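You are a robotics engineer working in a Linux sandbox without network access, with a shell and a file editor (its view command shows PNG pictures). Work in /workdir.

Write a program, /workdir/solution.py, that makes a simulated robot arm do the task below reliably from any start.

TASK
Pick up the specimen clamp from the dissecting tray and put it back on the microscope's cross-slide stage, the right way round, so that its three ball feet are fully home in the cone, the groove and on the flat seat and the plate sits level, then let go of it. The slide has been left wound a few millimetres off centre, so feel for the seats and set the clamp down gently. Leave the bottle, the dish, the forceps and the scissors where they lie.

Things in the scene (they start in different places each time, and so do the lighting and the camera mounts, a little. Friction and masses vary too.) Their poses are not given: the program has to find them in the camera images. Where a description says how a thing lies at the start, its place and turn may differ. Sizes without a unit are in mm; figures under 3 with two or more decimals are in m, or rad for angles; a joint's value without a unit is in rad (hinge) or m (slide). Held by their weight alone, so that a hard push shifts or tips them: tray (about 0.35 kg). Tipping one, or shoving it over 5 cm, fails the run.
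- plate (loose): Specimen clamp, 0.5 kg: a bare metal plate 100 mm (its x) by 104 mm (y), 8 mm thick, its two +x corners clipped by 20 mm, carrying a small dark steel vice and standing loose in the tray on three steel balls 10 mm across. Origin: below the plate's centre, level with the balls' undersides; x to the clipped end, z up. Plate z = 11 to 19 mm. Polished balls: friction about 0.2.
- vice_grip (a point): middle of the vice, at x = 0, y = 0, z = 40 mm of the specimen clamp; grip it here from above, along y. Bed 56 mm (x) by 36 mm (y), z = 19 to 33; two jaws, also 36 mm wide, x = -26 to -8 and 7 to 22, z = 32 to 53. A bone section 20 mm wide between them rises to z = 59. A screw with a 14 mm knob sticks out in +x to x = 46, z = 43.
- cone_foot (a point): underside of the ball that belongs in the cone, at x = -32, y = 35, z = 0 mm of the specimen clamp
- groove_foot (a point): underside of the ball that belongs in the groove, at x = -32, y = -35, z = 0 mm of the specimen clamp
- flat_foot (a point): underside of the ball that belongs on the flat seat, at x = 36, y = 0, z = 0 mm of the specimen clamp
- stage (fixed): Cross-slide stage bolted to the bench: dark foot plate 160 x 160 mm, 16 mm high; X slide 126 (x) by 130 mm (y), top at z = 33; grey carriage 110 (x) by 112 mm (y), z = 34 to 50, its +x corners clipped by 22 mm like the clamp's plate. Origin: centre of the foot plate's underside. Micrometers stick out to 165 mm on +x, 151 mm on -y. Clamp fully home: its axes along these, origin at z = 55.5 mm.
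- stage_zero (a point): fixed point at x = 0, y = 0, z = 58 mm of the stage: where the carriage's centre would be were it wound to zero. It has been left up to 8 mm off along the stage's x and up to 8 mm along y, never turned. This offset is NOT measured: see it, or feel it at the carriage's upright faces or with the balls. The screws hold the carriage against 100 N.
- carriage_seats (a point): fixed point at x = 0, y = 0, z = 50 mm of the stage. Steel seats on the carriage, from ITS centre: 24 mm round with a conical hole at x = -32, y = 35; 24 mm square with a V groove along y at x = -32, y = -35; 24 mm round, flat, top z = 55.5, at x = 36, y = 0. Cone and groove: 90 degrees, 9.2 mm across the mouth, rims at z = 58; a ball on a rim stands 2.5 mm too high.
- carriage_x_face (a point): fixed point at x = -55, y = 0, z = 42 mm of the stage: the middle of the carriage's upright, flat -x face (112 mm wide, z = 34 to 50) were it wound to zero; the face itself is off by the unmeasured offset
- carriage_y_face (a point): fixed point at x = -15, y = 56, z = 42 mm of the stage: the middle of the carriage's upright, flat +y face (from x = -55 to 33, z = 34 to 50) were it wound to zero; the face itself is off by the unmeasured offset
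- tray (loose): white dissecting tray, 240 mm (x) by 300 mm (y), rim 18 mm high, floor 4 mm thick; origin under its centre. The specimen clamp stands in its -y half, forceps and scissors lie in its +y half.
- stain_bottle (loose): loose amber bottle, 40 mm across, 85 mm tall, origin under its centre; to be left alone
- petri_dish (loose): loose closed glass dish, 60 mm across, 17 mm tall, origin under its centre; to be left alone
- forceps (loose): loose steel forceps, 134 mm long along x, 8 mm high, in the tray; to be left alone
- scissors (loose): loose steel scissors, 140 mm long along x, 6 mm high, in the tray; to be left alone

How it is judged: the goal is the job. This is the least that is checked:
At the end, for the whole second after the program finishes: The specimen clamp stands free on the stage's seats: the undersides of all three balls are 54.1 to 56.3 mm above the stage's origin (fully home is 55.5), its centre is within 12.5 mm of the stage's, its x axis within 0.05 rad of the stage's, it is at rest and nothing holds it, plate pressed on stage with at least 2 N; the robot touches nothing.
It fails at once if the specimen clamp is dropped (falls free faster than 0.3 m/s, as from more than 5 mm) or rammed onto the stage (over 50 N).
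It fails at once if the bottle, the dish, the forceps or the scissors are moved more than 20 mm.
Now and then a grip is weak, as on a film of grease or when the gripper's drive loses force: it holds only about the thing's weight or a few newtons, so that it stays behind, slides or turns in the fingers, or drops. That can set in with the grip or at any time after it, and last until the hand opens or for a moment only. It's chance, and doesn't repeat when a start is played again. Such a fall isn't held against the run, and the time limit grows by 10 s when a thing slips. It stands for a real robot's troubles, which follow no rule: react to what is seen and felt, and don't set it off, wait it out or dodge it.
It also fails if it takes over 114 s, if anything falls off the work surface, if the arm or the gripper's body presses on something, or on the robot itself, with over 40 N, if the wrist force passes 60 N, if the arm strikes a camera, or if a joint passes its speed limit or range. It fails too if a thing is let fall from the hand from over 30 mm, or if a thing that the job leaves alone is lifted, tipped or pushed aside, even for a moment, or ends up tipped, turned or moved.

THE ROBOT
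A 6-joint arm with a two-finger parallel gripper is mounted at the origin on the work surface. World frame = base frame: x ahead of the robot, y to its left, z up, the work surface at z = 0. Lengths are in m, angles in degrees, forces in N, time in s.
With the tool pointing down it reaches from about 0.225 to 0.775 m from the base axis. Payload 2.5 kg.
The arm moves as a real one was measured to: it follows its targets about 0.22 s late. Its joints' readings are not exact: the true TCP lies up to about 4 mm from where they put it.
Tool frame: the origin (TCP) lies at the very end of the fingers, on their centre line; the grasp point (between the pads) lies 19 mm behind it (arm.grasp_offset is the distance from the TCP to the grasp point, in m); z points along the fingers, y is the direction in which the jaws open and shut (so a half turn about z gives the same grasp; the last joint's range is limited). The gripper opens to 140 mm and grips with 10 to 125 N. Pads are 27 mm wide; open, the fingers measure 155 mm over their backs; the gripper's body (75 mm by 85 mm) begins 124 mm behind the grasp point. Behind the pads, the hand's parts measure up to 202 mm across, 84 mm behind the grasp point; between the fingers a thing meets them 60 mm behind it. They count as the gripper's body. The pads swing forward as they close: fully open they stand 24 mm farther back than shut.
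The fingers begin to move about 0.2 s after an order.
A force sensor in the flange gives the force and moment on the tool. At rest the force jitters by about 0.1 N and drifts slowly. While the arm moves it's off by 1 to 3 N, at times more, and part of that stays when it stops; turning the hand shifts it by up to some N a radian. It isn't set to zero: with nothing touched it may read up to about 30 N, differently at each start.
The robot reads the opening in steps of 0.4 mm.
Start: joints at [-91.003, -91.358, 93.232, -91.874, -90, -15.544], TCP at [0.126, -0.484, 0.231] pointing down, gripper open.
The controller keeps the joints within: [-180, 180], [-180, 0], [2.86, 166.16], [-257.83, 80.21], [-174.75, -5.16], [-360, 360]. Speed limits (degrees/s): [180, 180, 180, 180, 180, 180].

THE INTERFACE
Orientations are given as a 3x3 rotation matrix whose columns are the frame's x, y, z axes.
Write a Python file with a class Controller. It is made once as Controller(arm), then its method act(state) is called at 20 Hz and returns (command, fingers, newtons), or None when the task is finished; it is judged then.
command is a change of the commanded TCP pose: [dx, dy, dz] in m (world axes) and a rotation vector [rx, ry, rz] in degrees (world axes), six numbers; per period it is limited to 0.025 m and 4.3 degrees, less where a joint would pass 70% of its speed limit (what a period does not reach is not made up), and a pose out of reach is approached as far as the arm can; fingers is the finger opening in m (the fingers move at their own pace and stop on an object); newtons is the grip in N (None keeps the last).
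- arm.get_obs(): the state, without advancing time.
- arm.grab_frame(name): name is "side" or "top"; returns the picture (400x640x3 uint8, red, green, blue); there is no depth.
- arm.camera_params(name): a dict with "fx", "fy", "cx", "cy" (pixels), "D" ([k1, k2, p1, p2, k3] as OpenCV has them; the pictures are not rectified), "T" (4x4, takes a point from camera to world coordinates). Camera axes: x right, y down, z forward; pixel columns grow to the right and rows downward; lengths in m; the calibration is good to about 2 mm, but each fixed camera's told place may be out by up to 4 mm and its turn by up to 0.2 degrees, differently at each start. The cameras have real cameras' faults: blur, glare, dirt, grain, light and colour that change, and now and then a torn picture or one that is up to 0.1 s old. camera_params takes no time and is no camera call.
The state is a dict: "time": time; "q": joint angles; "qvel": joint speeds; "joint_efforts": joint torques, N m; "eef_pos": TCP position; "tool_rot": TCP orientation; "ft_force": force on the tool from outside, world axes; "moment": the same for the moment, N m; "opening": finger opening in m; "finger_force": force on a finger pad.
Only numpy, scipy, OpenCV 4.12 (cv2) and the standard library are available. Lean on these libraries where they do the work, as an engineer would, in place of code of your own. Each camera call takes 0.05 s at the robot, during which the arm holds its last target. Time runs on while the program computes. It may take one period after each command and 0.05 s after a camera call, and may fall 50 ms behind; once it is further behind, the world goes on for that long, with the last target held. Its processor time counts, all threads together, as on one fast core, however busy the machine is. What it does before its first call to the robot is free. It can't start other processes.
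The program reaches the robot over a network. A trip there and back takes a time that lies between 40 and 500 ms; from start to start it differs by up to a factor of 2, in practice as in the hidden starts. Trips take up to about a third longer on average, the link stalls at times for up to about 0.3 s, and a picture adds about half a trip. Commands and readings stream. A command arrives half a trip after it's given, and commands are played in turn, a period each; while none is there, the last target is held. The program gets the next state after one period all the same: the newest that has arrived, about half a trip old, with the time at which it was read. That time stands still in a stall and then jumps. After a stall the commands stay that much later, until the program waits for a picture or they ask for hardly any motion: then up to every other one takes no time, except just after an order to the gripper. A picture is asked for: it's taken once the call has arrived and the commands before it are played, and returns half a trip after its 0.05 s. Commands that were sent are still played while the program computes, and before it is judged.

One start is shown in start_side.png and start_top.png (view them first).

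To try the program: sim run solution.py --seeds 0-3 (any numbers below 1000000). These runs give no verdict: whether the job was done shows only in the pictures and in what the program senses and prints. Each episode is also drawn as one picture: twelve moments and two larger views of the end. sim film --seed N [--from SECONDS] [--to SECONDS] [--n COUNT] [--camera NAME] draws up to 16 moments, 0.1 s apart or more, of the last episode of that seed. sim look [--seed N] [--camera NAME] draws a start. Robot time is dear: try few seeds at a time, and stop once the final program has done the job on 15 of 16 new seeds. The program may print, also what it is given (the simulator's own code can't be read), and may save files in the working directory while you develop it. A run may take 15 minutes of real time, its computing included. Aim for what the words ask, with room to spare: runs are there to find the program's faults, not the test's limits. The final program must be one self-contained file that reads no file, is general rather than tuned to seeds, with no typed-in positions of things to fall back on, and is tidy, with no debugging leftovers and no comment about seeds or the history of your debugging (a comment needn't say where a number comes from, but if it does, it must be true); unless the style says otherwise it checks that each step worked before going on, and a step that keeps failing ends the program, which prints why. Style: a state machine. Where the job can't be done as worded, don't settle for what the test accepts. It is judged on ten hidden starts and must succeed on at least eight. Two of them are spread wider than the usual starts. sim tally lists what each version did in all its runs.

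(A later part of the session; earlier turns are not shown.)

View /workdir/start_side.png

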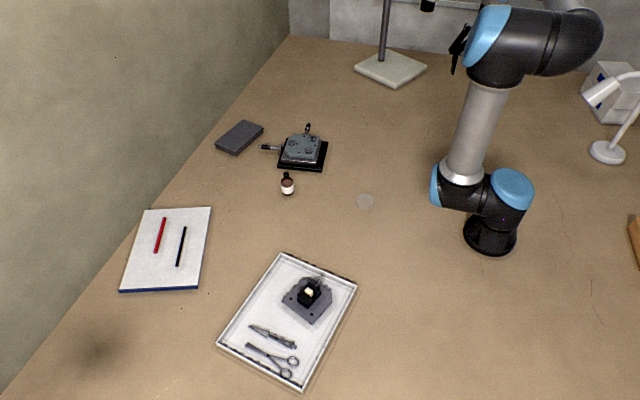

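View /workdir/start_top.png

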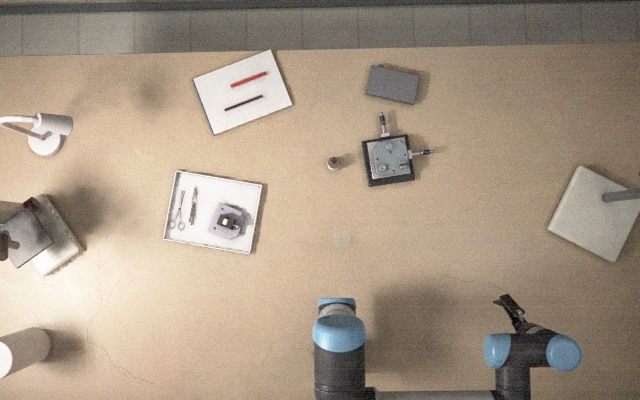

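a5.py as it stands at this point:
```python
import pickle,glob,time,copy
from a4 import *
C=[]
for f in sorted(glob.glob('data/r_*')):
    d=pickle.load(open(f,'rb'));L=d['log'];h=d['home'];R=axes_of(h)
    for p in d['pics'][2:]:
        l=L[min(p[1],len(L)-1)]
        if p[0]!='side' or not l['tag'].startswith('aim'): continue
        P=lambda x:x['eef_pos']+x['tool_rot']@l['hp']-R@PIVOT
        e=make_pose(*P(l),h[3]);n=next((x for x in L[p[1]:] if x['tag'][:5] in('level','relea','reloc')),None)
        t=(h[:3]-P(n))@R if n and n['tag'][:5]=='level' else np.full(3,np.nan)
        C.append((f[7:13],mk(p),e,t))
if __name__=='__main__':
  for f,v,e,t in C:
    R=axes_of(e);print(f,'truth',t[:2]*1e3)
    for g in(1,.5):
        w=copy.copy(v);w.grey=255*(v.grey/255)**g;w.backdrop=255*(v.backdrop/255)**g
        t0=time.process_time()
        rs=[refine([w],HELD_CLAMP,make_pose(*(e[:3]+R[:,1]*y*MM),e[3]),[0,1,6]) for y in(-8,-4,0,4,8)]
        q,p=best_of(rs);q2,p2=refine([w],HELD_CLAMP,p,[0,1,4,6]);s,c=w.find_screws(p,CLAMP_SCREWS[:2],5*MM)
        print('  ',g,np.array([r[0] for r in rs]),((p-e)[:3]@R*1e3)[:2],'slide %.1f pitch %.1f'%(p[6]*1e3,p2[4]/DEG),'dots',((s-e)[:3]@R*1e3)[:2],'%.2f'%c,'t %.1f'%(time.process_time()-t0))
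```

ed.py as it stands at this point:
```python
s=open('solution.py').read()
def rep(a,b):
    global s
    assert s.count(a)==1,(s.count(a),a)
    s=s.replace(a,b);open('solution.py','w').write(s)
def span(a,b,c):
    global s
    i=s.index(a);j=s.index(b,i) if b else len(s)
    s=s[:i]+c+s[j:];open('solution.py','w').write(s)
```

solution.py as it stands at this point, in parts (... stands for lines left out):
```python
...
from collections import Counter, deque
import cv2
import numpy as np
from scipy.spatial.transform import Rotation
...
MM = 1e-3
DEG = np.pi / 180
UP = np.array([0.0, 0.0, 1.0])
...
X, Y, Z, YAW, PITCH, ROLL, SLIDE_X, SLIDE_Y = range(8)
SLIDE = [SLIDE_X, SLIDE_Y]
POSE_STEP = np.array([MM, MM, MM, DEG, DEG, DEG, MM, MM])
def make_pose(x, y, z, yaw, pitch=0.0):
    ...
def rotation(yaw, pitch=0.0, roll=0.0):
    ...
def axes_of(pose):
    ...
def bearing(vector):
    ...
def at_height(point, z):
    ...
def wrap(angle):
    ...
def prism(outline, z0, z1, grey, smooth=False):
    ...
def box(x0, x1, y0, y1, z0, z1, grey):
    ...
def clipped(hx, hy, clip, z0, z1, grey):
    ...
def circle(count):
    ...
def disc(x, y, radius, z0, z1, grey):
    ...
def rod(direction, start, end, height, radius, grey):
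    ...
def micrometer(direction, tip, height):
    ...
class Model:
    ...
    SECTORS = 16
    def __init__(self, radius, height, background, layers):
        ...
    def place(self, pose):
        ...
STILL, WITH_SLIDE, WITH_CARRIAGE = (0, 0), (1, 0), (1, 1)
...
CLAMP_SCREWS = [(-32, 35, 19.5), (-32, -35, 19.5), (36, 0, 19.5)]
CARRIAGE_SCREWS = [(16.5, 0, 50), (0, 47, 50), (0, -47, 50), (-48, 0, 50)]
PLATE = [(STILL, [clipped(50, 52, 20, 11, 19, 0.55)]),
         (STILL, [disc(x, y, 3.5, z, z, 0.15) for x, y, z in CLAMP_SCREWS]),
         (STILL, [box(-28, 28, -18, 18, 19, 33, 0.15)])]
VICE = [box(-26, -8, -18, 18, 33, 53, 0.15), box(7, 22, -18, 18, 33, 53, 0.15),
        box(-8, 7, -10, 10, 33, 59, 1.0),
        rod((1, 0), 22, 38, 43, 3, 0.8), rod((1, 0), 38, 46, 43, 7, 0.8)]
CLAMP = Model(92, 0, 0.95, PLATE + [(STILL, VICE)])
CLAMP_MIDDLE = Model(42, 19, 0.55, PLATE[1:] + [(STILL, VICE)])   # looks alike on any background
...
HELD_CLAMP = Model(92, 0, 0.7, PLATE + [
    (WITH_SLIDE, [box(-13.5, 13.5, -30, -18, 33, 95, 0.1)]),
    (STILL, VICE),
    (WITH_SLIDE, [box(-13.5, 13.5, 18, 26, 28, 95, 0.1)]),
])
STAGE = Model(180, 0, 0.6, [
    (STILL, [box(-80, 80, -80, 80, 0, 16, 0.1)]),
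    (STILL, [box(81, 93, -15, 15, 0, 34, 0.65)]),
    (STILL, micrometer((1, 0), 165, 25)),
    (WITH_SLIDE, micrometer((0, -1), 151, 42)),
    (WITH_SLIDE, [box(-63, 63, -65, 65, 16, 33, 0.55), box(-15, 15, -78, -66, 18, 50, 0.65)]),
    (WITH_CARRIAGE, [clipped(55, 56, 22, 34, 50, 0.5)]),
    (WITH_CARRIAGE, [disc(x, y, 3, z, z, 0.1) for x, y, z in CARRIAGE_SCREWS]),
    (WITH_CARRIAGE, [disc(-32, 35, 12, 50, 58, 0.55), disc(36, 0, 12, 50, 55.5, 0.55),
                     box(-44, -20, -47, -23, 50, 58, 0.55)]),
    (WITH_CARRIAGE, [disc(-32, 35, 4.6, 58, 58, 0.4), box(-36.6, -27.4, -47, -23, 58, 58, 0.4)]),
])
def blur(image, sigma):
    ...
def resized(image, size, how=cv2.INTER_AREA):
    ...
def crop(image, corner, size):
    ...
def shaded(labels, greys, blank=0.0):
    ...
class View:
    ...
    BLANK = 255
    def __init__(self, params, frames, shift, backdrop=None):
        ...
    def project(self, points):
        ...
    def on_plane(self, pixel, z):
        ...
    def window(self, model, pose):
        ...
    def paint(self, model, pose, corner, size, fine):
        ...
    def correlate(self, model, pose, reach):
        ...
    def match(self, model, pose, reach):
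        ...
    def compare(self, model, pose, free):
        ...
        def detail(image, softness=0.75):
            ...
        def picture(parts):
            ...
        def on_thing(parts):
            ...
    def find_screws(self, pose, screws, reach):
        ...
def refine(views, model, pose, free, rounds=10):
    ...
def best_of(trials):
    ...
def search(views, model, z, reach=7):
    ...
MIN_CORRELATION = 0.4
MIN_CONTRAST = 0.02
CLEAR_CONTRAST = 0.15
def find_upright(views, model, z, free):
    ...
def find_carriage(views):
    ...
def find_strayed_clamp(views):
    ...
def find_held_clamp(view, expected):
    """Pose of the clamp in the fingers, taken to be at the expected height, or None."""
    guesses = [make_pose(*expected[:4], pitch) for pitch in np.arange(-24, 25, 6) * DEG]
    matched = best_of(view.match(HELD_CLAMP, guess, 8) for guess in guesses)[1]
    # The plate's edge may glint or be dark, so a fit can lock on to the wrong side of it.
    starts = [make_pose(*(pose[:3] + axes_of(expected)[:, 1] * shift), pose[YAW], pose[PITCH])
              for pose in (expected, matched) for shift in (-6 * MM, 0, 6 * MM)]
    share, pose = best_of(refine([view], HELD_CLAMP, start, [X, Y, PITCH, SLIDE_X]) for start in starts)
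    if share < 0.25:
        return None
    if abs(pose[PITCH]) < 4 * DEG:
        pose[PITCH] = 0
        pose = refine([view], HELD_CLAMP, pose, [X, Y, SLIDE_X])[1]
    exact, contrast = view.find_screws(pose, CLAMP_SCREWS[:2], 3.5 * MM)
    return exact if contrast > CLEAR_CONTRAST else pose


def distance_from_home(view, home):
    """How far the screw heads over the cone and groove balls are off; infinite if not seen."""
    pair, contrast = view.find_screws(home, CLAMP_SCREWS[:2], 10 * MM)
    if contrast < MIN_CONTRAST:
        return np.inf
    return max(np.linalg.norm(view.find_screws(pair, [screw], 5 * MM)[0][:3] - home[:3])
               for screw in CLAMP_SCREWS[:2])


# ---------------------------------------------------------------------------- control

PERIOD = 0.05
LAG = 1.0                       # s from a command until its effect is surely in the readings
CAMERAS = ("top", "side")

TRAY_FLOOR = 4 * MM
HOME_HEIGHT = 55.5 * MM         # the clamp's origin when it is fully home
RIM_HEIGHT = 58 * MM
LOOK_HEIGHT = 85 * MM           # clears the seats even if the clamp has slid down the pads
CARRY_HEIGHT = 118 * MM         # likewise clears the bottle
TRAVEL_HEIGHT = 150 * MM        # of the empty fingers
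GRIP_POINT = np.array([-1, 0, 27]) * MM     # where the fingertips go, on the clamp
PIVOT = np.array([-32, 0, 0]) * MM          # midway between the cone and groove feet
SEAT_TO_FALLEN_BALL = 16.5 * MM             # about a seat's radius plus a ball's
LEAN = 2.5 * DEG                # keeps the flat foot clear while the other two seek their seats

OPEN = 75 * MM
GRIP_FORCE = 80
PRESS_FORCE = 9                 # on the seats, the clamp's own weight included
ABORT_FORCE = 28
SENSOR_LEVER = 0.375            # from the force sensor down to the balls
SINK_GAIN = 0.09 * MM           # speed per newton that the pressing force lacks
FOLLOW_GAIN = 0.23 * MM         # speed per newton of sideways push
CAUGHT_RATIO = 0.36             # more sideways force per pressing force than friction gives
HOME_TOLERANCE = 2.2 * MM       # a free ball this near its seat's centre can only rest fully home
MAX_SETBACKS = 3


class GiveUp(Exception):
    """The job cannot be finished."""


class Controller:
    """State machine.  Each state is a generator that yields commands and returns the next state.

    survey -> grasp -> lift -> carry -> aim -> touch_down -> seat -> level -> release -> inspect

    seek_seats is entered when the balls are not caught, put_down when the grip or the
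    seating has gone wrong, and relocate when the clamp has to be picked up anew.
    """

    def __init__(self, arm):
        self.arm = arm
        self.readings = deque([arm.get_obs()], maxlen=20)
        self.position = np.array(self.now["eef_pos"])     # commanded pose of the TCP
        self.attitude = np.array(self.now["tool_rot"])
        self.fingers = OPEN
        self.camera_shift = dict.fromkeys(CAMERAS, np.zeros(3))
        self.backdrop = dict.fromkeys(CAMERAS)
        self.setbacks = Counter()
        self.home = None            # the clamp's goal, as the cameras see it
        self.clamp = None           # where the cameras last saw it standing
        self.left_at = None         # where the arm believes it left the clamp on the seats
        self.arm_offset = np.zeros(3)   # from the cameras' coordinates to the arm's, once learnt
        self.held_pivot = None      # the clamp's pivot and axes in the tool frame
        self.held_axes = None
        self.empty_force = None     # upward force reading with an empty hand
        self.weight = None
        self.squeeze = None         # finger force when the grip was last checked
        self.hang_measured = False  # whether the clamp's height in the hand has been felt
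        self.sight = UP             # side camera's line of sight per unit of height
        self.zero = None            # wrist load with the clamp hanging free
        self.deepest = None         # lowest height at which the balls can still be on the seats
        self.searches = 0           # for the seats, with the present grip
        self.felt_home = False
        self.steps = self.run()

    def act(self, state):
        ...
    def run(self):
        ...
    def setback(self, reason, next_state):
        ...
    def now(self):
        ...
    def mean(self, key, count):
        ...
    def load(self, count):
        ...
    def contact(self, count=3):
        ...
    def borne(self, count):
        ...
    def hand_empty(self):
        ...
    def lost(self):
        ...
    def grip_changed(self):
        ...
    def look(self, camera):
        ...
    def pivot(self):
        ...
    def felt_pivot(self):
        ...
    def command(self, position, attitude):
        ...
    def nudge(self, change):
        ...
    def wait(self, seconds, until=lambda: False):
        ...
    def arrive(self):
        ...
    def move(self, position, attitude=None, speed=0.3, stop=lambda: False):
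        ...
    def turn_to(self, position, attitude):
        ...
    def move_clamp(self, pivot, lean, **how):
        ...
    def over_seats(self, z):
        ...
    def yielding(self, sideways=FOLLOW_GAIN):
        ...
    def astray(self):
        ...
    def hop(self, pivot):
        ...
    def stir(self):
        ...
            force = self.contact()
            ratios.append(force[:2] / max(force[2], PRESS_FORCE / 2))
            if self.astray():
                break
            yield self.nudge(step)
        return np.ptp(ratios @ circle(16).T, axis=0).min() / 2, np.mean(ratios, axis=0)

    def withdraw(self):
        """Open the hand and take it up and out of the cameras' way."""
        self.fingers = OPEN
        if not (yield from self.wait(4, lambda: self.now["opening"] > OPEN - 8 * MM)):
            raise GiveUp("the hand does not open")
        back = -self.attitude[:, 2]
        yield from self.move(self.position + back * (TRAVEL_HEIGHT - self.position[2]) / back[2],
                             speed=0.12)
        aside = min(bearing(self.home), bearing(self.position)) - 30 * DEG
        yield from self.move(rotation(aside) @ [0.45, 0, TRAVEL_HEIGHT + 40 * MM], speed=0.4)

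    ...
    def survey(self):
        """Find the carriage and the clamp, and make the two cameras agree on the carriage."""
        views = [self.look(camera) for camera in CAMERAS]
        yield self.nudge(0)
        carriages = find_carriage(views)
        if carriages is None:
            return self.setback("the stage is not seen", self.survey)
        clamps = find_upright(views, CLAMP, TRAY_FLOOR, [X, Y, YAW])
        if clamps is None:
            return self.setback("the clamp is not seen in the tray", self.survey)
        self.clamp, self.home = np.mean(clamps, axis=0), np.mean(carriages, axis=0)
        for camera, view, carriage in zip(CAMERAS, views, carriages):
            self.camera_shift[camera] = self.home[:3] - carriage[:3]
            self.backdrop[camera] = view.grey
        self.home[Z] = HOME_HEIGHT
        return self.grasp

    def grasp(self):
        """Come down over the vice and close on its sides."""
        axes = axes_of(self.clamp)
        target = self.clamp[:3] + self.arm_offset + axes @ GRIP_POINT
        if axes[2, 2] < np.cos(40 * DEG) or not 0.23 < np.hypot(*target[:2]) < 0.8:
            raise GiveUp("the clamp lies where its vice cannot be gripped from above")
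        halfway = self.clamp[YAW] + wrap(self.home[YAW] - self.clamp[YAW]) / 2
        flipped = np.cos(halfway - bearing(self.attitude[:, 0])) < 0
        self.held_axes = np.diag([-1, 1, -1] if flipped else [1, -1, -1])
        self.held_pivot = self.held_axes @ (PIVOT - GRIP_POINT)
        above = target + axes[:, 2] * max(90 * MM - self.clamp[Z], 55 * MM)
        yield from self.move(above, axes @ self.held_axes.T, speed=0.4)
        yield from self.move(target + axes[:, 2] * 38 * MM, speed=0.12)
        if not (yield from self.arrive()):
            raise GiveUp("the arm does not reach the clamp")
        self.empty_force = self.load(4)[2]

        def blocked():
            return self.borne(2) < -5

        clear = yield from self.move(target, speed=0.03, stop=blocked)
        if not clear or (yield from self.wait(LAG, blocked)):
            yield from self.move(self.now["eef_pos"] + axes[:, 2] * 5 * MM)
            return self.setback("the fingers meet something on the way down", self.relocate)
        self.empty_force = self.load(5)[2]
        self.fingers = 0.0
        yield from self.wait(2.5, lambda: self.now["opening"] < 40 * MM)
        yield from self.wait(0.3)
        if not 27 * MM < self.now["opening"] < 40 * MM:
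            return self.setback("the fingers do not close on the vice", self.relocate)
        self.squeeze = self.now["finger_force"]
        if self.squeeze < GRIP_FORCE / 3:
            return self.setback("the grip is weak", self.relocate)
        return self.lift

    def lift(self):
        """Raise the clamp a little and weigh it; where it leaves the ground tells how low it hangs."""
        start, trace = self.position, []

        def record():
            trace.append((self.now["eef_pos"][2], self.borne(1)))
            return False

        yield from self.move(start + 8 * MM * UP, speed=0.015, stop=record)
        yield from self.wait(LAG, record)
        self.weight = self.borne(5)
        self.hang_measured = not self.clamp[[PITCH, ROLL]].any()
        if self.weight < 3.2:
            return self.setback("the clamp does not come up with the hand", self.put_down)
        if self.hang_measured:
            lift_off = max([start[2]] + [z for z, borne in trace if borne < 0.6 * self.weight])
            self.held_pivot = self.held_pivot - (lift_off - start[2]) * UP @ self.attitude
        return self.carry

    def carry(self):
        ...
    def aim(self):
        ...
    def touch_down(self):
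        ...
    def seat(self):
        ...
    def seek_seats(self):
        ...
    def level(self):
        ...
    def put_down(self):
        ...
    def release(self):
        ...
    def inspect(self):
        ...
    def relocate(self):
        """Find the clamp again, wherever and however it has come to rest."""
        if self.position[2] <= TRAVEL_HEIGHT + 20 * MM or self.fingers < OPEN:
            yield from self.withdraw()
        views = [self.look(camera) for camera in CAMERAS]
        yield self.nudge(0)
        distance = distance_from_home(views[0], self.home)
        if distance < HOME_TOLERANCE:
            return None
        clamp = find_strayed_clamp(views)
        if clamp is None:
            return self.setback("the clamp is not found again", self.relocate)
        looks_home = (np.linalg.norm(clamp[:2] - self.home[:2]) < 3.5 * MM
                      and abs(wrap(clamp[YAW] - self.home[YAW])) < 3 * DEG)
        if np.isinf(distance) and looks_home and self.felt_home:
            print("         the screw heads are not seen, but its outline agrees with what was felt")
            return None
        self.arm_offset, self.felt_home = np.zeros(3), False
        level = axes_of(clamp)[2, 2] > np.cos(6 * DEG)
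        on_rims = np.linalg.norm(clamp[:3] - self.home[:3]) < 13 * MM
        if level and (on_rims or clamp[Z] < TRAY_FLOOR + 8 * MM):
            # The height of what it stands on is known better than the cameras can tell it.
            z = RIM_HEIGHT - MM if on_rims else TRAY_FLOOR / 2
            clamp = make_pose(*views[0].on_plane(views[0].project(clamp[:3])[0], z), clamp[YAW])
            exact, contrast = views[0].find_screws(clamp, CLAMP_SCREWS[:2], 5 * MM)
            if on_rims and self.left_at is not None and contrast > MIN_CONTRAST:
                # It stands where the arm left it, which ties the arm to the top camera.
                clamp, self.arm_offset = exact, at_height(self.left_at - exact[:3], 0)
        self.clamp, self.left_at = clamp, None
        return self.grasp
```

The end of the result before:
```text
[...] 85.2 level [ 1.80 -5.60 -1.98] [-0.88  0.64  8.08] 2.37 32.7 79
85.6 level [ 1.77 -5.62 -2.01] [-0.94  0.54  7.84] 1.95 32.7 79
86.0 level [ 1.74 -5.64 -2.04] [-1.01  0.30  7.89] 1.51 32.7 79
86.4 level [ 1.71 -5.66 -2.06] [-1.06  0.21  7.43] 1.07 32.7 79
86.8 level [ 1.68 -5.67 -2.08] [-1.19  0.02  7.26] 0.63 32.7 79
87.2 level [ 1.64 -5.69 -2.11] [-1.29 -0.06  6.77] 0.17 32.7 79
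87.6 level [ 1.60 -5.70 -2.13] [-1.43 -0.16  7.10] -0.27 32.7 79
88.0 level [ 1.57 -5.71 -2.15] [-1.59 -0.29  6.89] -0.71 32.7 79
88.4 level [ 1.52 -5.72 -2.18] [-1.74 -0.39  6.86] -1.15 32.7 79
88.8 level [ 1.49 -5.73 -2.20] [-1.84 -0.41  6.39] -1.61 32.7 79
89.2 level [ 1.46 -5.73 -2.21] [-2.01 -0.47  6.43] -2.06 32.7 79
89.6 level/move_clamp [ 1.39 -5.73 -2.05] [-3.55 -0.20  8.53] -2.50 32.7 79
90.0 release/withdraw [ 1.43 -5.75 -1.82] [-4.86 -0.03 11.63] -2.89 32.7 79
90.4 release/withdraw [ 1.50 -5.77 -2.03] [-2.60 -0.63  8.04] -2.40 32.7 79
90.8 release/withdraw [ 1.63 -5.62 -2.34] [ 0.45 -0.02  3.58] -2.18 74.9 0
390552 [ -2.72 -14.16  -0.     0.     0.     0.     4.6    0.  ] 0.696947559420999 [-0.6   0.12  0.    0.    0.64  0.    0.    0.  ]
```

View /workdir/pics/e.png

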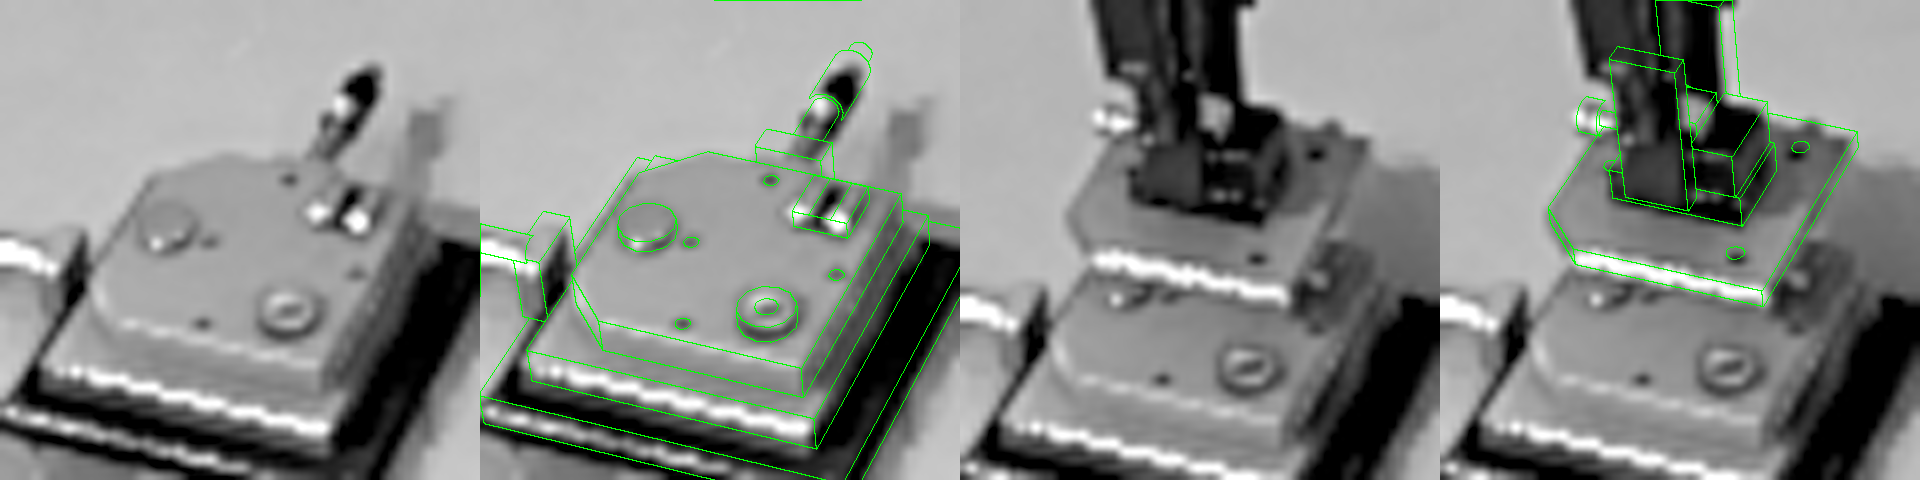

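```bash
cd /workdir; cat > a6.py <<'E'
from a5 import *
import solution
solution.CLEAR_CONTRAST=9
for f,v,e,t in C:
    R=axes_of(e);p=find_held_clamp(v,e);s,c=v.find_screws(p,CLAMP_SCREWS[:2],6*MM)
    print(f,'outline',(((p-e)[:3]@R-t)*1e3),'dots',(((s-e)[:3]@R-t)*1e3)[:2],'%.2f'%c)
E
OPENBLAS_NUM_THREADS=1 python3 a6.py
python3 - <<'E'
from ed import *
rep("CLAMP_SCREWS[:2], 3.5 * MM)","CLAMP_SCREWS[:2], 6 * MM)")
rep('"""Come down over the vice and close on its sides."""','"""Bring the open fingers down on both sides of the vice."""')
rep('''        self.empty_force = self.load(5)[2]
        self.fingers = 0.0
''','''        return self.grip

    def grip(self):
        """Close on the vice and check the width and the force."""
        self.empty_force = self.load(5)[2]
        self.fingers = 0.0
''')
rep('''            return self.setback("the grip is weak", self.relocate)''','''            yield from self.open_hand()
            yield from self.wait(0.2)
            return self.setback("the grip is weak", self.grip)''')
rep('''    def withdraw(self):
        """Open the hand and take it up and out of the cameras' way."""
''','''    def open_hand(self):
''')
rep('''        back = -self.attitude''','''
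    def withdraw(self):
        """Open the hand and take it up and out of the cameras' way."""
        yield from self.open_hand()
        back = -self.attitude''')
rep("def grasp(self)","def reach(self)")
rep("HOME_HEIGHT\n        return self.grasp","HOME_HEIGHT\n        self.first_place = self.clamp[:3]\n        return self.reach")
rep("return self.grasp","return self.reach")
rep("survey -> grasp -> lift -> carry -> aim -> touch_down -> seat -> level -> release -> inspect","survey -> reach -> grip -> lift -> carry -> aim -> touch_down -> seat -> level\n    -> release -> inspect")
rep("        self.left_at = None         #","        self.first_place = None     # where it stood in the tray\n        self.left_at = None         #")
rep("            z = RIM_HEIGHT - MM if on_rims else TRAY_FLOOR / 2\n","""            in_tray = np.linalg.norm(clamp[:3] - self.first_place) < 70 * MM
            z = RIM_HEIGHT - MM if on_rims else TRAY_FLOOR if in_tray else TRAY_FLOOR / 2
""")
rep('''        if self.hang_measured:
            lift_off''','''        if self.now["finger_force"] < WEAK_GRIP:
            return self.setback("the grip is weak", self.put_down)
        if self.hang_measured:
            lift_off''')
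rep("self.squeeze < GRIP_FORCE / 3","self.squeeze < WEAK_GRIP")
rep("GRIP_FORCE = 80\n","GRIP_FORCE = 80\nWEAK_GRIP = GRIP_FORCE / 3\n")
E
sed -n '/-- control/,$p' solution.py
```

```text
376513 outline [0.12 0.31 0.32] dots [0.37 0.56] 0.37
379860 outline [-0.78  1.65 -0.13] dots [0.72 0.15] 0.35
384497 outline [ 2.06 -1.69  0.34] dots [0.06 2.31] 0.50
386228 outline [ 1.19 -1.32  0.2 ] dots [0.19 1.18] 0.39
387275 outline [ 0.85 -1.9  -0.24] dots [-0.15  0.35] 0.25
388129 outline [ 0.08 -2.09 -0.13] dots [ 0.08 -2.09] 0.00
388890 outline [-0.9   2.5  -0.08] dots [-1.15  0.75] 0.34
390552 outline [ 1.83 -5.58 -1.88] dots [ 0.83 -1.33] 0.56
398817 outline [ 1.67 -2.03 -0.33] dots [0.92 0.97] 0.44
402153 outline [ 0.26 -2.1  -0.01] dots [-1.74  0.15] 0.09
409624 outline [ 1.37 -1.67 -1.13] dots [-0.13 -0.67] 0.05
410173 outline [-0.32  1.72  3.1 ] dots [0.18 4.72] 0.44
412492 outline [ 1.63 -1.98  0.05] dots [0.88 2.52] 0.46
414831 outline [-0.59 -0.54 -0.21] dots [-0.34 -0.79] 0.11
416180 outline [0.36 0.19 0.07] dots [1.11 1.44] 0.36
# ---------------------------------------------------------------------------- control

PERIOD = 0.05
LAG = 1.0                       # s from a command until its effect is surely in the readings
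CAMERAS = ("top", "side")

TRAY_FLOOR = 4 * MM
HOME_HEIGHT = 55.5 * MM         # the clamp's origin when it is fully home
RIM_HEIGHT = 58 * MM
LOOK_HEIGHT = 85 * MM           # clears the seats even if the clamp has slid down the pads
CARRY_HEIGHT = 118 * MM         # likewise clears the bottle
TRAVEL_HEIGHT = 150 * MM        # of the empty fingers
GRIP_POINT = np.array([-1, 0, 27]) * MM     # where the fingertips go, on the clamp
PIVOT = np.array([-32, 0, 0]) * MM          # midway between the cone and groove feet
SEAT_TO_FALLEN_BALL = 16.5 * MM             # about a seat's radius plus a ball's
LEAN = 2.5 * DEG                # keeps the flat foot clear while the other two seek their seats

OPEN = 75 * MM
GRIP_FORCE = 80
WEAK_GRIP = GRIP_FORCE / 3
PRESS_FORCE = 9                 # on the seats, the clamp's own weight included
ABORT_FORCE = 28
SENSOR_LEVER = 0.375            # from the force sensor down to the balls
SINK_GAIN = 0.09 * MM           # speed per newton that the pressing force lacks
FOLLOW_GAIN = 0.23 * MM         # speed per newton of sideways push
CAUGHT_RATIO = 0.36             # more sideways force per pressing force than friction gives
HOME_TOLERANCE = 2.2 * MM       # a free ball this near its seat's centre can only rest fully home
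MAX_SETBACKS = 3


class GiveUp(Exception):
    """The job cannot be finished."""


class Controller:
    """State machine.  Each state is a generator that yields commands and returns the next state.

    survey -> reach -> grip -> lift -> carry -> aim -> touch_down -> seat -> level
    -> release -> inspect

    seek_seats is entered when the balls are not caught, put_down when the grip or the
    seating has gone wrong, and relocate when the clamp has to be picked up anew.
    """

    def __init__(self, arm):
        self.arm = arm
        self.readings = deque([arm.get_obs()], maxlen=20)
        self.position = np.array(self.now["eef_pos"])     # commanded pose of the TCP
        self.attitude = np.array(self.now["tool_rot"])
        self.fingers = OPEN
        self.camera_shift = dict.fromkeys(CAMERAS, np.zeros(3))
        self.backdrop = dict.fromkeys(CAMERAS)
        self.setbacks = Counter()
        self.home = None            # the clamp's goal, as the cameras see it
        self.clamp = None           # where the cameras last saw it standing
        self.first_place = None     # where it stood in the tray
        self.left_at = None         # where the arm believes it left the clamp on the seats
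        self.arm_offset = np.zeros(3)   # from the cameras' coordinates to the arm's, once learnt
        self.held_pivot = None      # the clamp's pivot and axes in the tool frame
        self.held_axes = None
        self.empty_force = None     # upward force reading with an empty hand
        self.weight = None
        self.squeeze = None         # finger force when the grip was last checked
        self.hang_measured = False  # whether the clamp's height in the hand has been felt
        self.sight = UP             # side camera's line of sight per unit of height
        self.zero = None            # wrist load with the clamp hanging free
        self.deepest = None         # lowest height at which the balls can still be on the seats
        self.searches = 0           # for the seats, with the present grip
        self.felt_home = False
        self.steps = self.run()

    def act(self, state):
        self.readings.append(state)
        return next(self.steps, None)

    def run(self):
        state = self.survey
        try:
            while state is not None:
                print(f"{self.now['time']:5.1f} s  {state.__name__}")
                state = yield from state()
            print("Done: the clamp is home on its seats.")
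        except GiveUp as reason:
            print(f"Giving up: {reason}.")

    def setback(self, reason, next_state):
        """Note a failed step; the same failure too often ends the program."""
        print(f"         {reason}")
        self.setbacks[reason] += 1
        if self.setbacks[reason] > MAX_SETBACKS:
            raise GiveUp(reason)
        return next_state

    # ------------------------------------------------------------------------ sensing

    @property
    def now(self):
        return self.readings[-1]

    def mean(self, key, count):
        return np.mean([reading[key] for reading in list(self.readings)[-count:]], axis=0)

    def load(self, count):
        """Mean force at the fingertips.  The sideways part comes from the moment, which is the finer gauge."""
        moment = self.mean("moment", count) / SENSOR_LEVER
        return np.array([-moment[1], moment[0], self.mean("ft_force", count)[2]])

    def contact(self, count=3):
        """What the seats add to the load, allowing for the two balls' lever about the tool axis."""
        force = self.load(count) - self.zero
        return force - axes_of(self.home) @ PIVOT * force[2] / SENSOR_LEVER

    def borne(self, count):
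        """How much weight hangs in the hand."""
        return self.empty_force - self.load(count)[2]

    def hand_empty(self):
        return self.now["opening"] < 8 * MM

    def lost(self):
        return self.hand_empty() or self.borne(8) < 0.35 * self.weight

    def grip_changed(self):
        """Whether the finger force has stepped since the last check, as it does after a slip."""
        before, self.squeeze = self.squeeze, self.mean("finger_force", 4)
        return abs(self.squeeze - before) > 3

    def look(self, camera):
        frames = [self.arm.grab_frame(camera) for _ in range(3)]
        return View(self.arm.camera_params(camera), frames,
                    self.camera_shift[camera], self.backdrop[camera])

    @property
    def pivot(self):
        """Commanded place of the held clamp's pivot."""
        return self.position + self.attitude @ self.held_pivot

    @property
    def felt_pivot(self):
        return self.now["eef_pos"] + self.now["tool_rot"] @ self.held_pivot

    # ------------------------------------------------------------------------- motion

    def command(self, position, attitude):
        turn = Rotation.from_matrix(attitude @ self.attitude.T).as_rotvec(degrees=True)
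        change = np.concatenate([position - self.position, turn])
        self.position, self.attitude = position, attitude
        return change, self.fingers, GRIP_FORCE

    def nudge(self, change):
        return self.command(self.position + change, self.attitude)

    def wait(self, seconds, until=lambda: False):
        """Hold still; returns whether `until` came true in that time."""
        for _ in range(round(seconds / PERIOD)):
            if until():
                return True
            yield self.nudge(0)
        return until()

    def arrive(self):
        return (yield from self.wait(
            2 * LAG, lambda: np.linalg.norm(self.now["eef_pos"] - self.position) < 2 * MM))

    def move(self, position, attitude=None, speed=0.3, stop=lambda: False):
        """Swing smoothly about the base to a pose; returns False if `stop` cut the move short."""
        start = self.attitude
        turn = np.zeros(3) if attitude is None else self.turn_to(position, attitude)
        a, b = (np.array([np.hypot(*p[:2]), bearing(p), p[2]]) for p in (self.position, position))
        seconds = 1.5 * max(np.linalg.norm(position - self.position) / speed,
                            np.linalg.norm(turn) / (80 * DEG), 0.3)
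        for u in np.linspace(0, 1, int(seconds / PERIOD) + 2)[1:]:
            if stop():
                return False
            share = u * u * (3 - 2 * u)
            radius, angle, z = a + share * (b - a)
            yield self.command(np.array([radius * np.cos(angle), radius * np.sin(angle), z]),
                               Rotation.from_rotvec(share * turn).as_matrix() @ start)
        return True

    def turn_to(self, position, attitude):
        """Rotation vector to an attitude, the long way round if the last joint needs it."""
        turn = Rotation.from_matrix(attitude @ self.attitude.T).as_rotvec()
        last_joint = self.now["q"][5] * DEG + bearing(position) - bearing(self.position) - turn[2]
        if abs(last_joint) > 330 * DEG and abs(turn[2]) > 20 * DEG:
            turn *= 1 - 2 * np.pi / np.linalg.norm(turn)
        return turn

    def move_clamp(self, pivot, lean, **how):
        """Bring the held clamp's pivot to a place, lined up with the stage and leaning back."""
        attitude = rotation(self.home[YAW], -lean) @ self.held_axes.T
        return (yield from self.move(pivot - attitude @ self.held_pivot, attitude, **how))

    def over_seats(self, z):
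        """Where the pivot belongs, at a given height."""
        return at_height(self.home[:3] + self.arm_offset + axes_of(self.home) @ PIVOT, z)

    def yielding(self, sideways=FOLLOW_GAIN):
        """One period's motion that keeps the pressing force and gives way to the seats' push."""
        error = self.contact() - PRESS_FORCE * UP
        return error * [sideways, sideways, SINK_GAIN] * PERIOD

    def astray(self):
        """Whether the feeling has gone wrong: too much force, or too deep to be on the seats."""
        return np.linalg.norm(self.contact()) > ABORT_FORCE or self.felt_pivot[2] < self.deepest

    def hop(self, pivot):
        """Take the clamp off the seats and hold it just above another place; returns whether it came up."""
        clear = RIM_HEIGHT + 3 * MM
        yield from self.move_clamp(at_height(self.pivot, clear), LEAN, speed=0.03)
        yield from self.move_clamp(at_height(pivot, clear), LEAN, speed=0.03)
        yield from self.wait(LAG / 2)
        return (yield from self.wait(LAG, lambda: self.contact()[2] < 2))

    def stir(self):
        """Push the clamp round a small circle: balls in their seats push back from every side.

        Returns the weakest side's resistance and the mean push, both per pressing force.
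        """
        turns = np.linspace(0, 1.5, 54)
        radius = 1.7 * MM * np.clip(4 * np.minimum(turns, 1.5 - turns), 0, 1)
        path = [rotation(2 * np.pi * turn) @ [r, 0, 0] for turn, r in zip(turns, radius)]
        ratios = []
        for step in [*np.diff(path, axis=0), *np.zeros((round(0.7 * LAG / PERIOD), 3))]:
            force = self.contact()
            ratios.append(force[:2] / max(force[2], PRESS_FORCE / 2))
            if self.astray():
                break
            yield self.nudge(step)
        return np.ptp(ratios @ circle(16).T, axis=0).min() / 2, np.mean(ratios, axis=0)

    def open_hand(self):
        self.fingers = OPEN
        if not (yield from self.wait(4, lambda: self.now["opening"] > OPEN - 8 * MM)):
            raise GiveUp("the hand does not open")

    def withdraw(self):
        """Open the hand and take it up and out of the cameras' way."""
        yield from self.open_hand()
        back = -self.attitude[:, 2]
        yield from self.move(self.position + back * (TRAVEL_HEIGHT - self.position[2]) / back[2],
                             speed=0.12)
        aside = min(bearing(self.home), bearing(self.position)) - 30 * DEG
        yield from self.move(rotation(aside) @ [0.45, 0, TRAVEL_HEIGHT + 40 * MM], speed=0.4)

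    # ------------------------------------------------------------------------- states

    def survey(self):
        """Find the carriage and the clamp, and make the two cameras agree on the carriage."""
        views = [self.look(camera) for camera in CAMERAS]
        yield self.nudge(0)
        carriages = find_carriage(views)
        if carriages is None:
            return self.setback("the stage is not seen", self.survey)
        clamps = find_upright(views, CLAMP, TRAY_FLOOR, [X, Y, YAW])
        if clamps is None:
            return self.setback("the clamp is not seen in the tray", self.survey)
        self.clamp, self.home = np.mean(clamps, axis=0), np.mean(carriages, axis=0)
        for camera, view, carriage in zip(CAMERAS, views, carriages):
            self.camera_shift[camera] = self.home[:3] - carriage[:3]
            self.backdrop[camera] = view.grey
        self.home[Z] = HOME_HEIGHT
        self.first_place = self.clamp[:3]
        return self.reach

    def reach(self):
        """Bring the open fingers down on both sides of the vice."""
        axes = axes_of(self.clamp)
        target = self.clamp[:3] + self.arm_offset + axes @ GRIP_POINT
        if axes[2, 2] < np.cos(40 * DEG) or not 0.23 < np.hypot(*target[:2]) < 0.8:
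            raise GiveUp("the clamp lies where its vice cannot be gripped from above")
        halfway = self.clamp[YAW] + wrap(self.home[YAW] - self.clamp[YAW]) / 2
        flipped = np.cos(halfway - bearing(self.attitude[:, 0])) < 0
        self.held_axes = np.diag([-1, 1, -1] if flipped else [1, -1, -1])
        self.held_pivot = self.held_axes @ (PIVOT - GRIP_POINT)
        above = target + axes[:, 2] * max(90 * MM - self.clamp[Z], 55 * MM)
        yield from self.move(above, axes @ self.held_axes.T, speed=0.4)
        yield from self.move(target + axes[:, 2] * 38 * MM, speed=0.12)
        if not (yield from self.arrive()):
            raise GiveUp("the arm does not reach the clamp")
        self.empty_force = self.load(4)[2]

        def blocked():
            return self.borne(2) < -5

        clear = yield from self.move(target, speed=0.03, stop=blocked)
        if not clear or (yield from self.wait(LAG, blocked)):
            yield from self.move(self.now["eef_pos"] + axes[:, 2] * 5 * MM)
            return self.setback("the fingers meet something on the way down", self.relocate)
        return self.grip

    def grip(self):
        """Close on the vice and check the width and the force."""
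        self.empty_force = self.load(5)[2]
        self.fingers = 0.0
        yield from self.wait(2.5, lambda: self.now["opening"] < 40 * MM)
        yield from self.wait(0.3)
        if not 27 * MM < self.now["opening"] < 40 * MM:
            return self.setback("the fingers do not close on the vice", self.relocate)
        self.squeeze = self.now["finger_force"]
        if self.squeeze < WEAK_GRIP:
            yield from self.open_hand()
            yield from self.wait(0.2)
            return self.setback("the grip is weak", self.grip)
        return self.lift

    def lift(self):
        """Raise the clamp a little and weigh it; where it leaves the ground tells how low it hangs."""
        start, trace = self.position, []

        def record():
            trace.append((self.now["eef_pos"][2], self.borne(1)))
            return False

        yield from self.move(start + 8 * MM * UP, speed=0.015, stop=record)
        yield from self.wait(LAG, record)
        self.weight = self.borne(5)
        self.hang_measured = not self.clamp[[PITCH, ROLL]].any()
        if self.weight < 3.2:
            return self.setback("the clamp does not come up with the hand", self.put_down)
        if self.now["finger_force"] < WEAK_GRIP:
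            return self.setback("the grip is weak", self.put_down)
        if self.hang_measured:
            lift_off = max([start[2]] + [z for z, borne in trace if borne < 0.6 * self.weight])
            self.held_pivot = self.held_pivot - (lift_off - start[2]) * UP @ self.attitude
        return self.carry

    def carry(self):
        """Take the clamp over the bottle's height to just above the seats."""
        raised = self.position + (CARRY_HEIGHT - self.pivot[2]) * UP
        if np.linalg.norm((self.pivot - self.over_seats(0))[:2]) > 30 * MM:
            yield from self.move(raised, speed=0.15, stop=self.lost)
            yield from self.move_clamp(self.over_seats(CARRY_HEIGHT), 0, stop=self.lost)
        yield from self.move_clamp(self.over_seats(LOOK_HEIGHT), 0, speed=0.08, stop=self.lost)
        arrived = yield from self.arrive()
        if self.lost():
            return self.setback("the clamp has slipped out of the hand", self.relocate)
        if not arrived or np.linalg.norm(self.pivot - self.over_seats(LOOK_HEIGHT)) > MM:
            return self.setback("the arm has not got over the stage", self.carry)
        return self.aim

    def aim(self):
        """See the held clamp with the camera that saw the carriage, so that their errors cancel."""
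        view = self.look("side")
        yield self.nudge(0)
        believed = self.felt_pivot - self.arm_offset
        expected = make_pose(*(believed - axes_of(self.home) @ PIVOT), self.home[YAW])
        seen = find_held_clamp(view, expected)
        yield from self.wait(0.4)
        if self.lost():
            return self.setback("the clamp has slipped out of the hand", self.relocate)
        self.zero = self.load(8)
        if self.grip_changed():
            self.hang_measured = False
        if seen is None:
            return self.setback("the clamp is not seen in the hand", self.touch_down)
        ray = seen[:3] - view.eye
        self.sight = ray / ray[2]
        error = seen[:3] + axes_of(seen) @ PIVOT - believed
        # The pads fix the clamp along y, so a large error that way means that it hangs lower.
        across = axes_of(self.home)[:, 1]
        sunk = error @ across / (self.sight @ across)
        if sunk > 7 * MM:
            error, self.hang_measured = error - sunk * self.sight, False
        elif self.arm_offset.any() and not seen[PITCH]:
            error = np.zeros(3)
        self.held_pivot = self.held_pivot + error @ self.attitude
        self.held_axes = self.attitude.T @ axes_of(seen)
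        start = self.over_seats(RIM_HEIGHT + 2.5 * MM + (max(sunk, 0) / 2 if self.hang_measured else 6 * MM))
        yield from self.move_clamp(start, LEAN, speed=0.02, stop=lambda: self.contact()[2] > 3)
        return self.touch_down

    def touch_down(self):
        """Sink slowly until a ball touches."""
        steps, settled = 0, round((LAG + 0.1) / PERIOD)
        while self.pivot[2] > HOME_HEIGHT - 10 * MM:
            if self.contact()[2] > (2.5 if steps <= settled else 1.5):
                break
            if steps == settled:
                self.zero = self.load(5)
            steps += 1
            yield self.nudge(-1.6 * MM * PERIOD * UP)
        if self.hand_empty():
            return self.setback("the clamp has slipped out of the hand", self.relocate)
        height = self.felt_pivot[2]
        self.deepest = max(height - 4.2 * MM, HOME_HEIGHT - 3.5 * MM)
        yield self.nudge(np.clip(height - 0.5 * MM - self.pivot[2], 0, 20 * MM) * UP)
        yield from self.wait(0.6)
        if HOME_HEIGHT - 2.5 * MM < height < RIM_HEIGHT + 1.5 * MM:
            return self.seat
        if height < HOME_HEIGHT and self.hang_measured:
            return self.setback("the balls miss the seats", self.put_down)
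        # It hangs at another height than believed.  If it did so when it was seen, it is
        # elsewhere on the camera's line of sight; if not, it has since slid down the pads.
        way = UP if self.grip_changed() else self.sight
        self.held_pivot = self.held_pivot + (RIM_HEIGHT - height) * way @ self.attitude
        self.hang_measured = True
        came_up = yield from self.hop(self.over_seats(0))
        return self.setback("the clamp touches at an unexpected height",
                            self.touch_down if came_up else self.put_down)

    def seat(self):
        """Press lightly and let the cone and groove draw the balls in, then feel that they hold."""
        start, calm = self.pivot, 0
        for _ in range(round(9 / PERIOD)):
            if calm * PERIOD > 0.5 or self.astray():
                break
            yield self.nudge(self.yielding())
            force = self.contact()
            settled = abs(force[2] - PRESS_FORCE) < 1.5 and np.hypot(*force[:2]) < 0.17 * force[2]
            calm = calm + 1 if settled else 0
        slid = at_height(self.pivot - start, 0)
        if self.astray() and self.contact(6)[2] < 0.6 * self.weight and np.linalg.norm(slid) > 0.7 * MM:
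            came_up = yield from self.hop(self.pivot - slid * SEAT_TO_FALLEN_BALL / np.linalg.norm(slid))
            return self.setback("a ball slides off the outer edge of its seat",
                                self.touch_down if came_up else self.put_down)
        hold, slope = yield from self.stir()
        if self.astray():
            return self.setback("the clamp does not rest on the seats", self.put_down)
        if hold > CAUGHT_RATIO:
            return self.level
        self.searches += 1
        if self.searches > 3:
            return self.setback("the seats are not felt", self.put_down)
        if np.linalg.norm(slope) < 0.2:
            return self.seek_seats
        yield from self.move(self.position + at_height(slope, 0) * 1.2 * MM / np.linalg.norm(slope))
        return self.seat

    def seek_seats(self):
        """Slide the balls over the rims in a widening spiral until they sink or snag."""
        centre, angle = self.pivot, 0.0
        spacing, speed = 3.5 * MM, 6 * MM
        while angle * spacing / (2 * np.pi) < 8 * MM and not self.astray():
            angle += speed * PERIOD / (spacing / (2 * np.pi) * np.hypot(1, angle))
            place = centre + rotation(angle) @ [angle * spacing / (2 * np.pi), 0, 0]
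            yield self.nudge(at_height(place - self.pivot, 0) + 0.3 * self.yielding(sideways=0))
            force = self.contact()
            if force[2] < 0.4 * PRESS_FORCE or np.hypot(*force[:2]) > 0.65 * force[2]:
                yield from self.move_clamp(at_height(self.felt_pivot, self.pivot[2]), LEAN)
                yield from self.wait(LAG)
                return self.seat
        return self.setback("the seats are not felt", self.put_down)

    def level(self):
        """Tip the clamp forward about the two seated balls until the third meets its flat."""
        pivot, least = self.pivot, np.inf
        for lean in np.arange(LEAN, -5 * DEG, -1.1 * DEG * PERIOD):
            attitude = rotation(self.home[YAW], -lean) @ self.held_axes.T
            yield self.command(pivot - attitude @ self.held_pivot, attitude)
            felt_lean = np.arcsin((self.now["tool_rot"] @ self.held_axes)[2, 0])
            if felt_lean < LEAN - 0.2 * DEG:
                least = min(least, self.contact(6)[2])
            if self.contact()[2] > least + 1.5:
                yield from self.move_clamp(pivot, felt_lean + 0.2 * DEG)
                self.felt_home = True
                return self.release
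        return self.setback("the flat seat is not felt", self.put_down)

    def put_down(self):
        """Lower the clamp where it is until something else bears its weight."""
        while self.borne(3) > 1 and self.position[2] > GRIP_POINT[2] - 4 * MM:
            yield self.nudge(-2 * MM * PERIOD * UP)
        yield self.nudge(max(self.now["eef_pos"][2] - self.position[2], 0) * UP)
        return self.release

    def release(self):
        """Let go of the standing clamp and clear the view."""
        self.left_at = self.now["eef_pos"] - axes_of(self.home) @ GRIP_POINT
        self.searches = 0
        yield from self.withdraw()
        on_stage = np.linalg.norm(self.left_at - self.home[:3]) < 40 * MM
        return self.inspect if on_stage else self.relocate

    def inspect(self):
        """Confirm from above that the balls stand over the middles of the cone and the groove."""
        distance = distance_from_home(self.look("top"), self.home)
        yield self.nudge(0)
        if distance < HOME_TOLERANCE:
            print(f"         the balls are seen within {distance / MM:.1f} mm of their seats' centres")
            return None
        return self.setback("the clamp is not seen to be home", self.relocate)

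    def relocate(self):
        """Find the clamp again, wherever and however it has come to rest."""
        if self.position[2] <= TRAVEL_HEIGHT + 20 * MM or self.fingers < OPEN:
            yield from self.withdraw()
        views = [self.look(camera) for camera in CAMERAS]
        yield self.nudge(0)
        distance = distance_from_home(views[0], self.home)
        if distance < HOME_TOLERANCE:
            return None
        clamp = find_strayed_clamp(views)
        if clamp is None:
            return self.setback("the clamp is not found again", self.relocate)
        looks_home = (np.linalg.norm(clamp[:2] - self.home[:2]) < 3.5 * MM
                      and abs(wrap(clamp[YAW] - self.home[YAW])) < 3 * DEG)
        if np.isinf(distance) and looks_home and self.felt_home:
            print("         the screw heads are not seen, but its outline agrees with what was felt")
            return None
        self.arm_offset, self.felt_home = np.zeros(3), False
        level = axes_of(clamp)[2, 2] > np.cos(6 * DEG)
        on_rims = np.linalg.norm(clamp[:3] - self.home[:3]) < 13 * MM
        if level and (on_rims or clamp[Z] < TRAY_FLOOR + 8 * MM):
            # The height of what it stands on is known better than the cameras can tell it.
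            in_tray = np.linalg.norm(clamp[:3] - self.first_place) < 70 * MM
            z = RIM_HEIGHT - MM if on_rims else TRAY_FLOOR if in_tray else TRAY_FLOOR / 2
            clamp = make_pose(*views[0].on_plane(views[0].project(clamp[:3])[0], z), clamp[YAW])
            exact, contrast = views[0].find_screws(clamp, CLAMP_SCREWS[:2], 5 * MM)
            if on_rims and self.left_at is not None and contrast > MIN_CONTRAST:
                # It stands where the arm left it, which ties the arm to the top camera.
                clamp, self.arm_offset = exact, at_height(self.left_at - exact[:3], 0)
        self.clamp, self.left_at = clamp, None
        return self.reach
```

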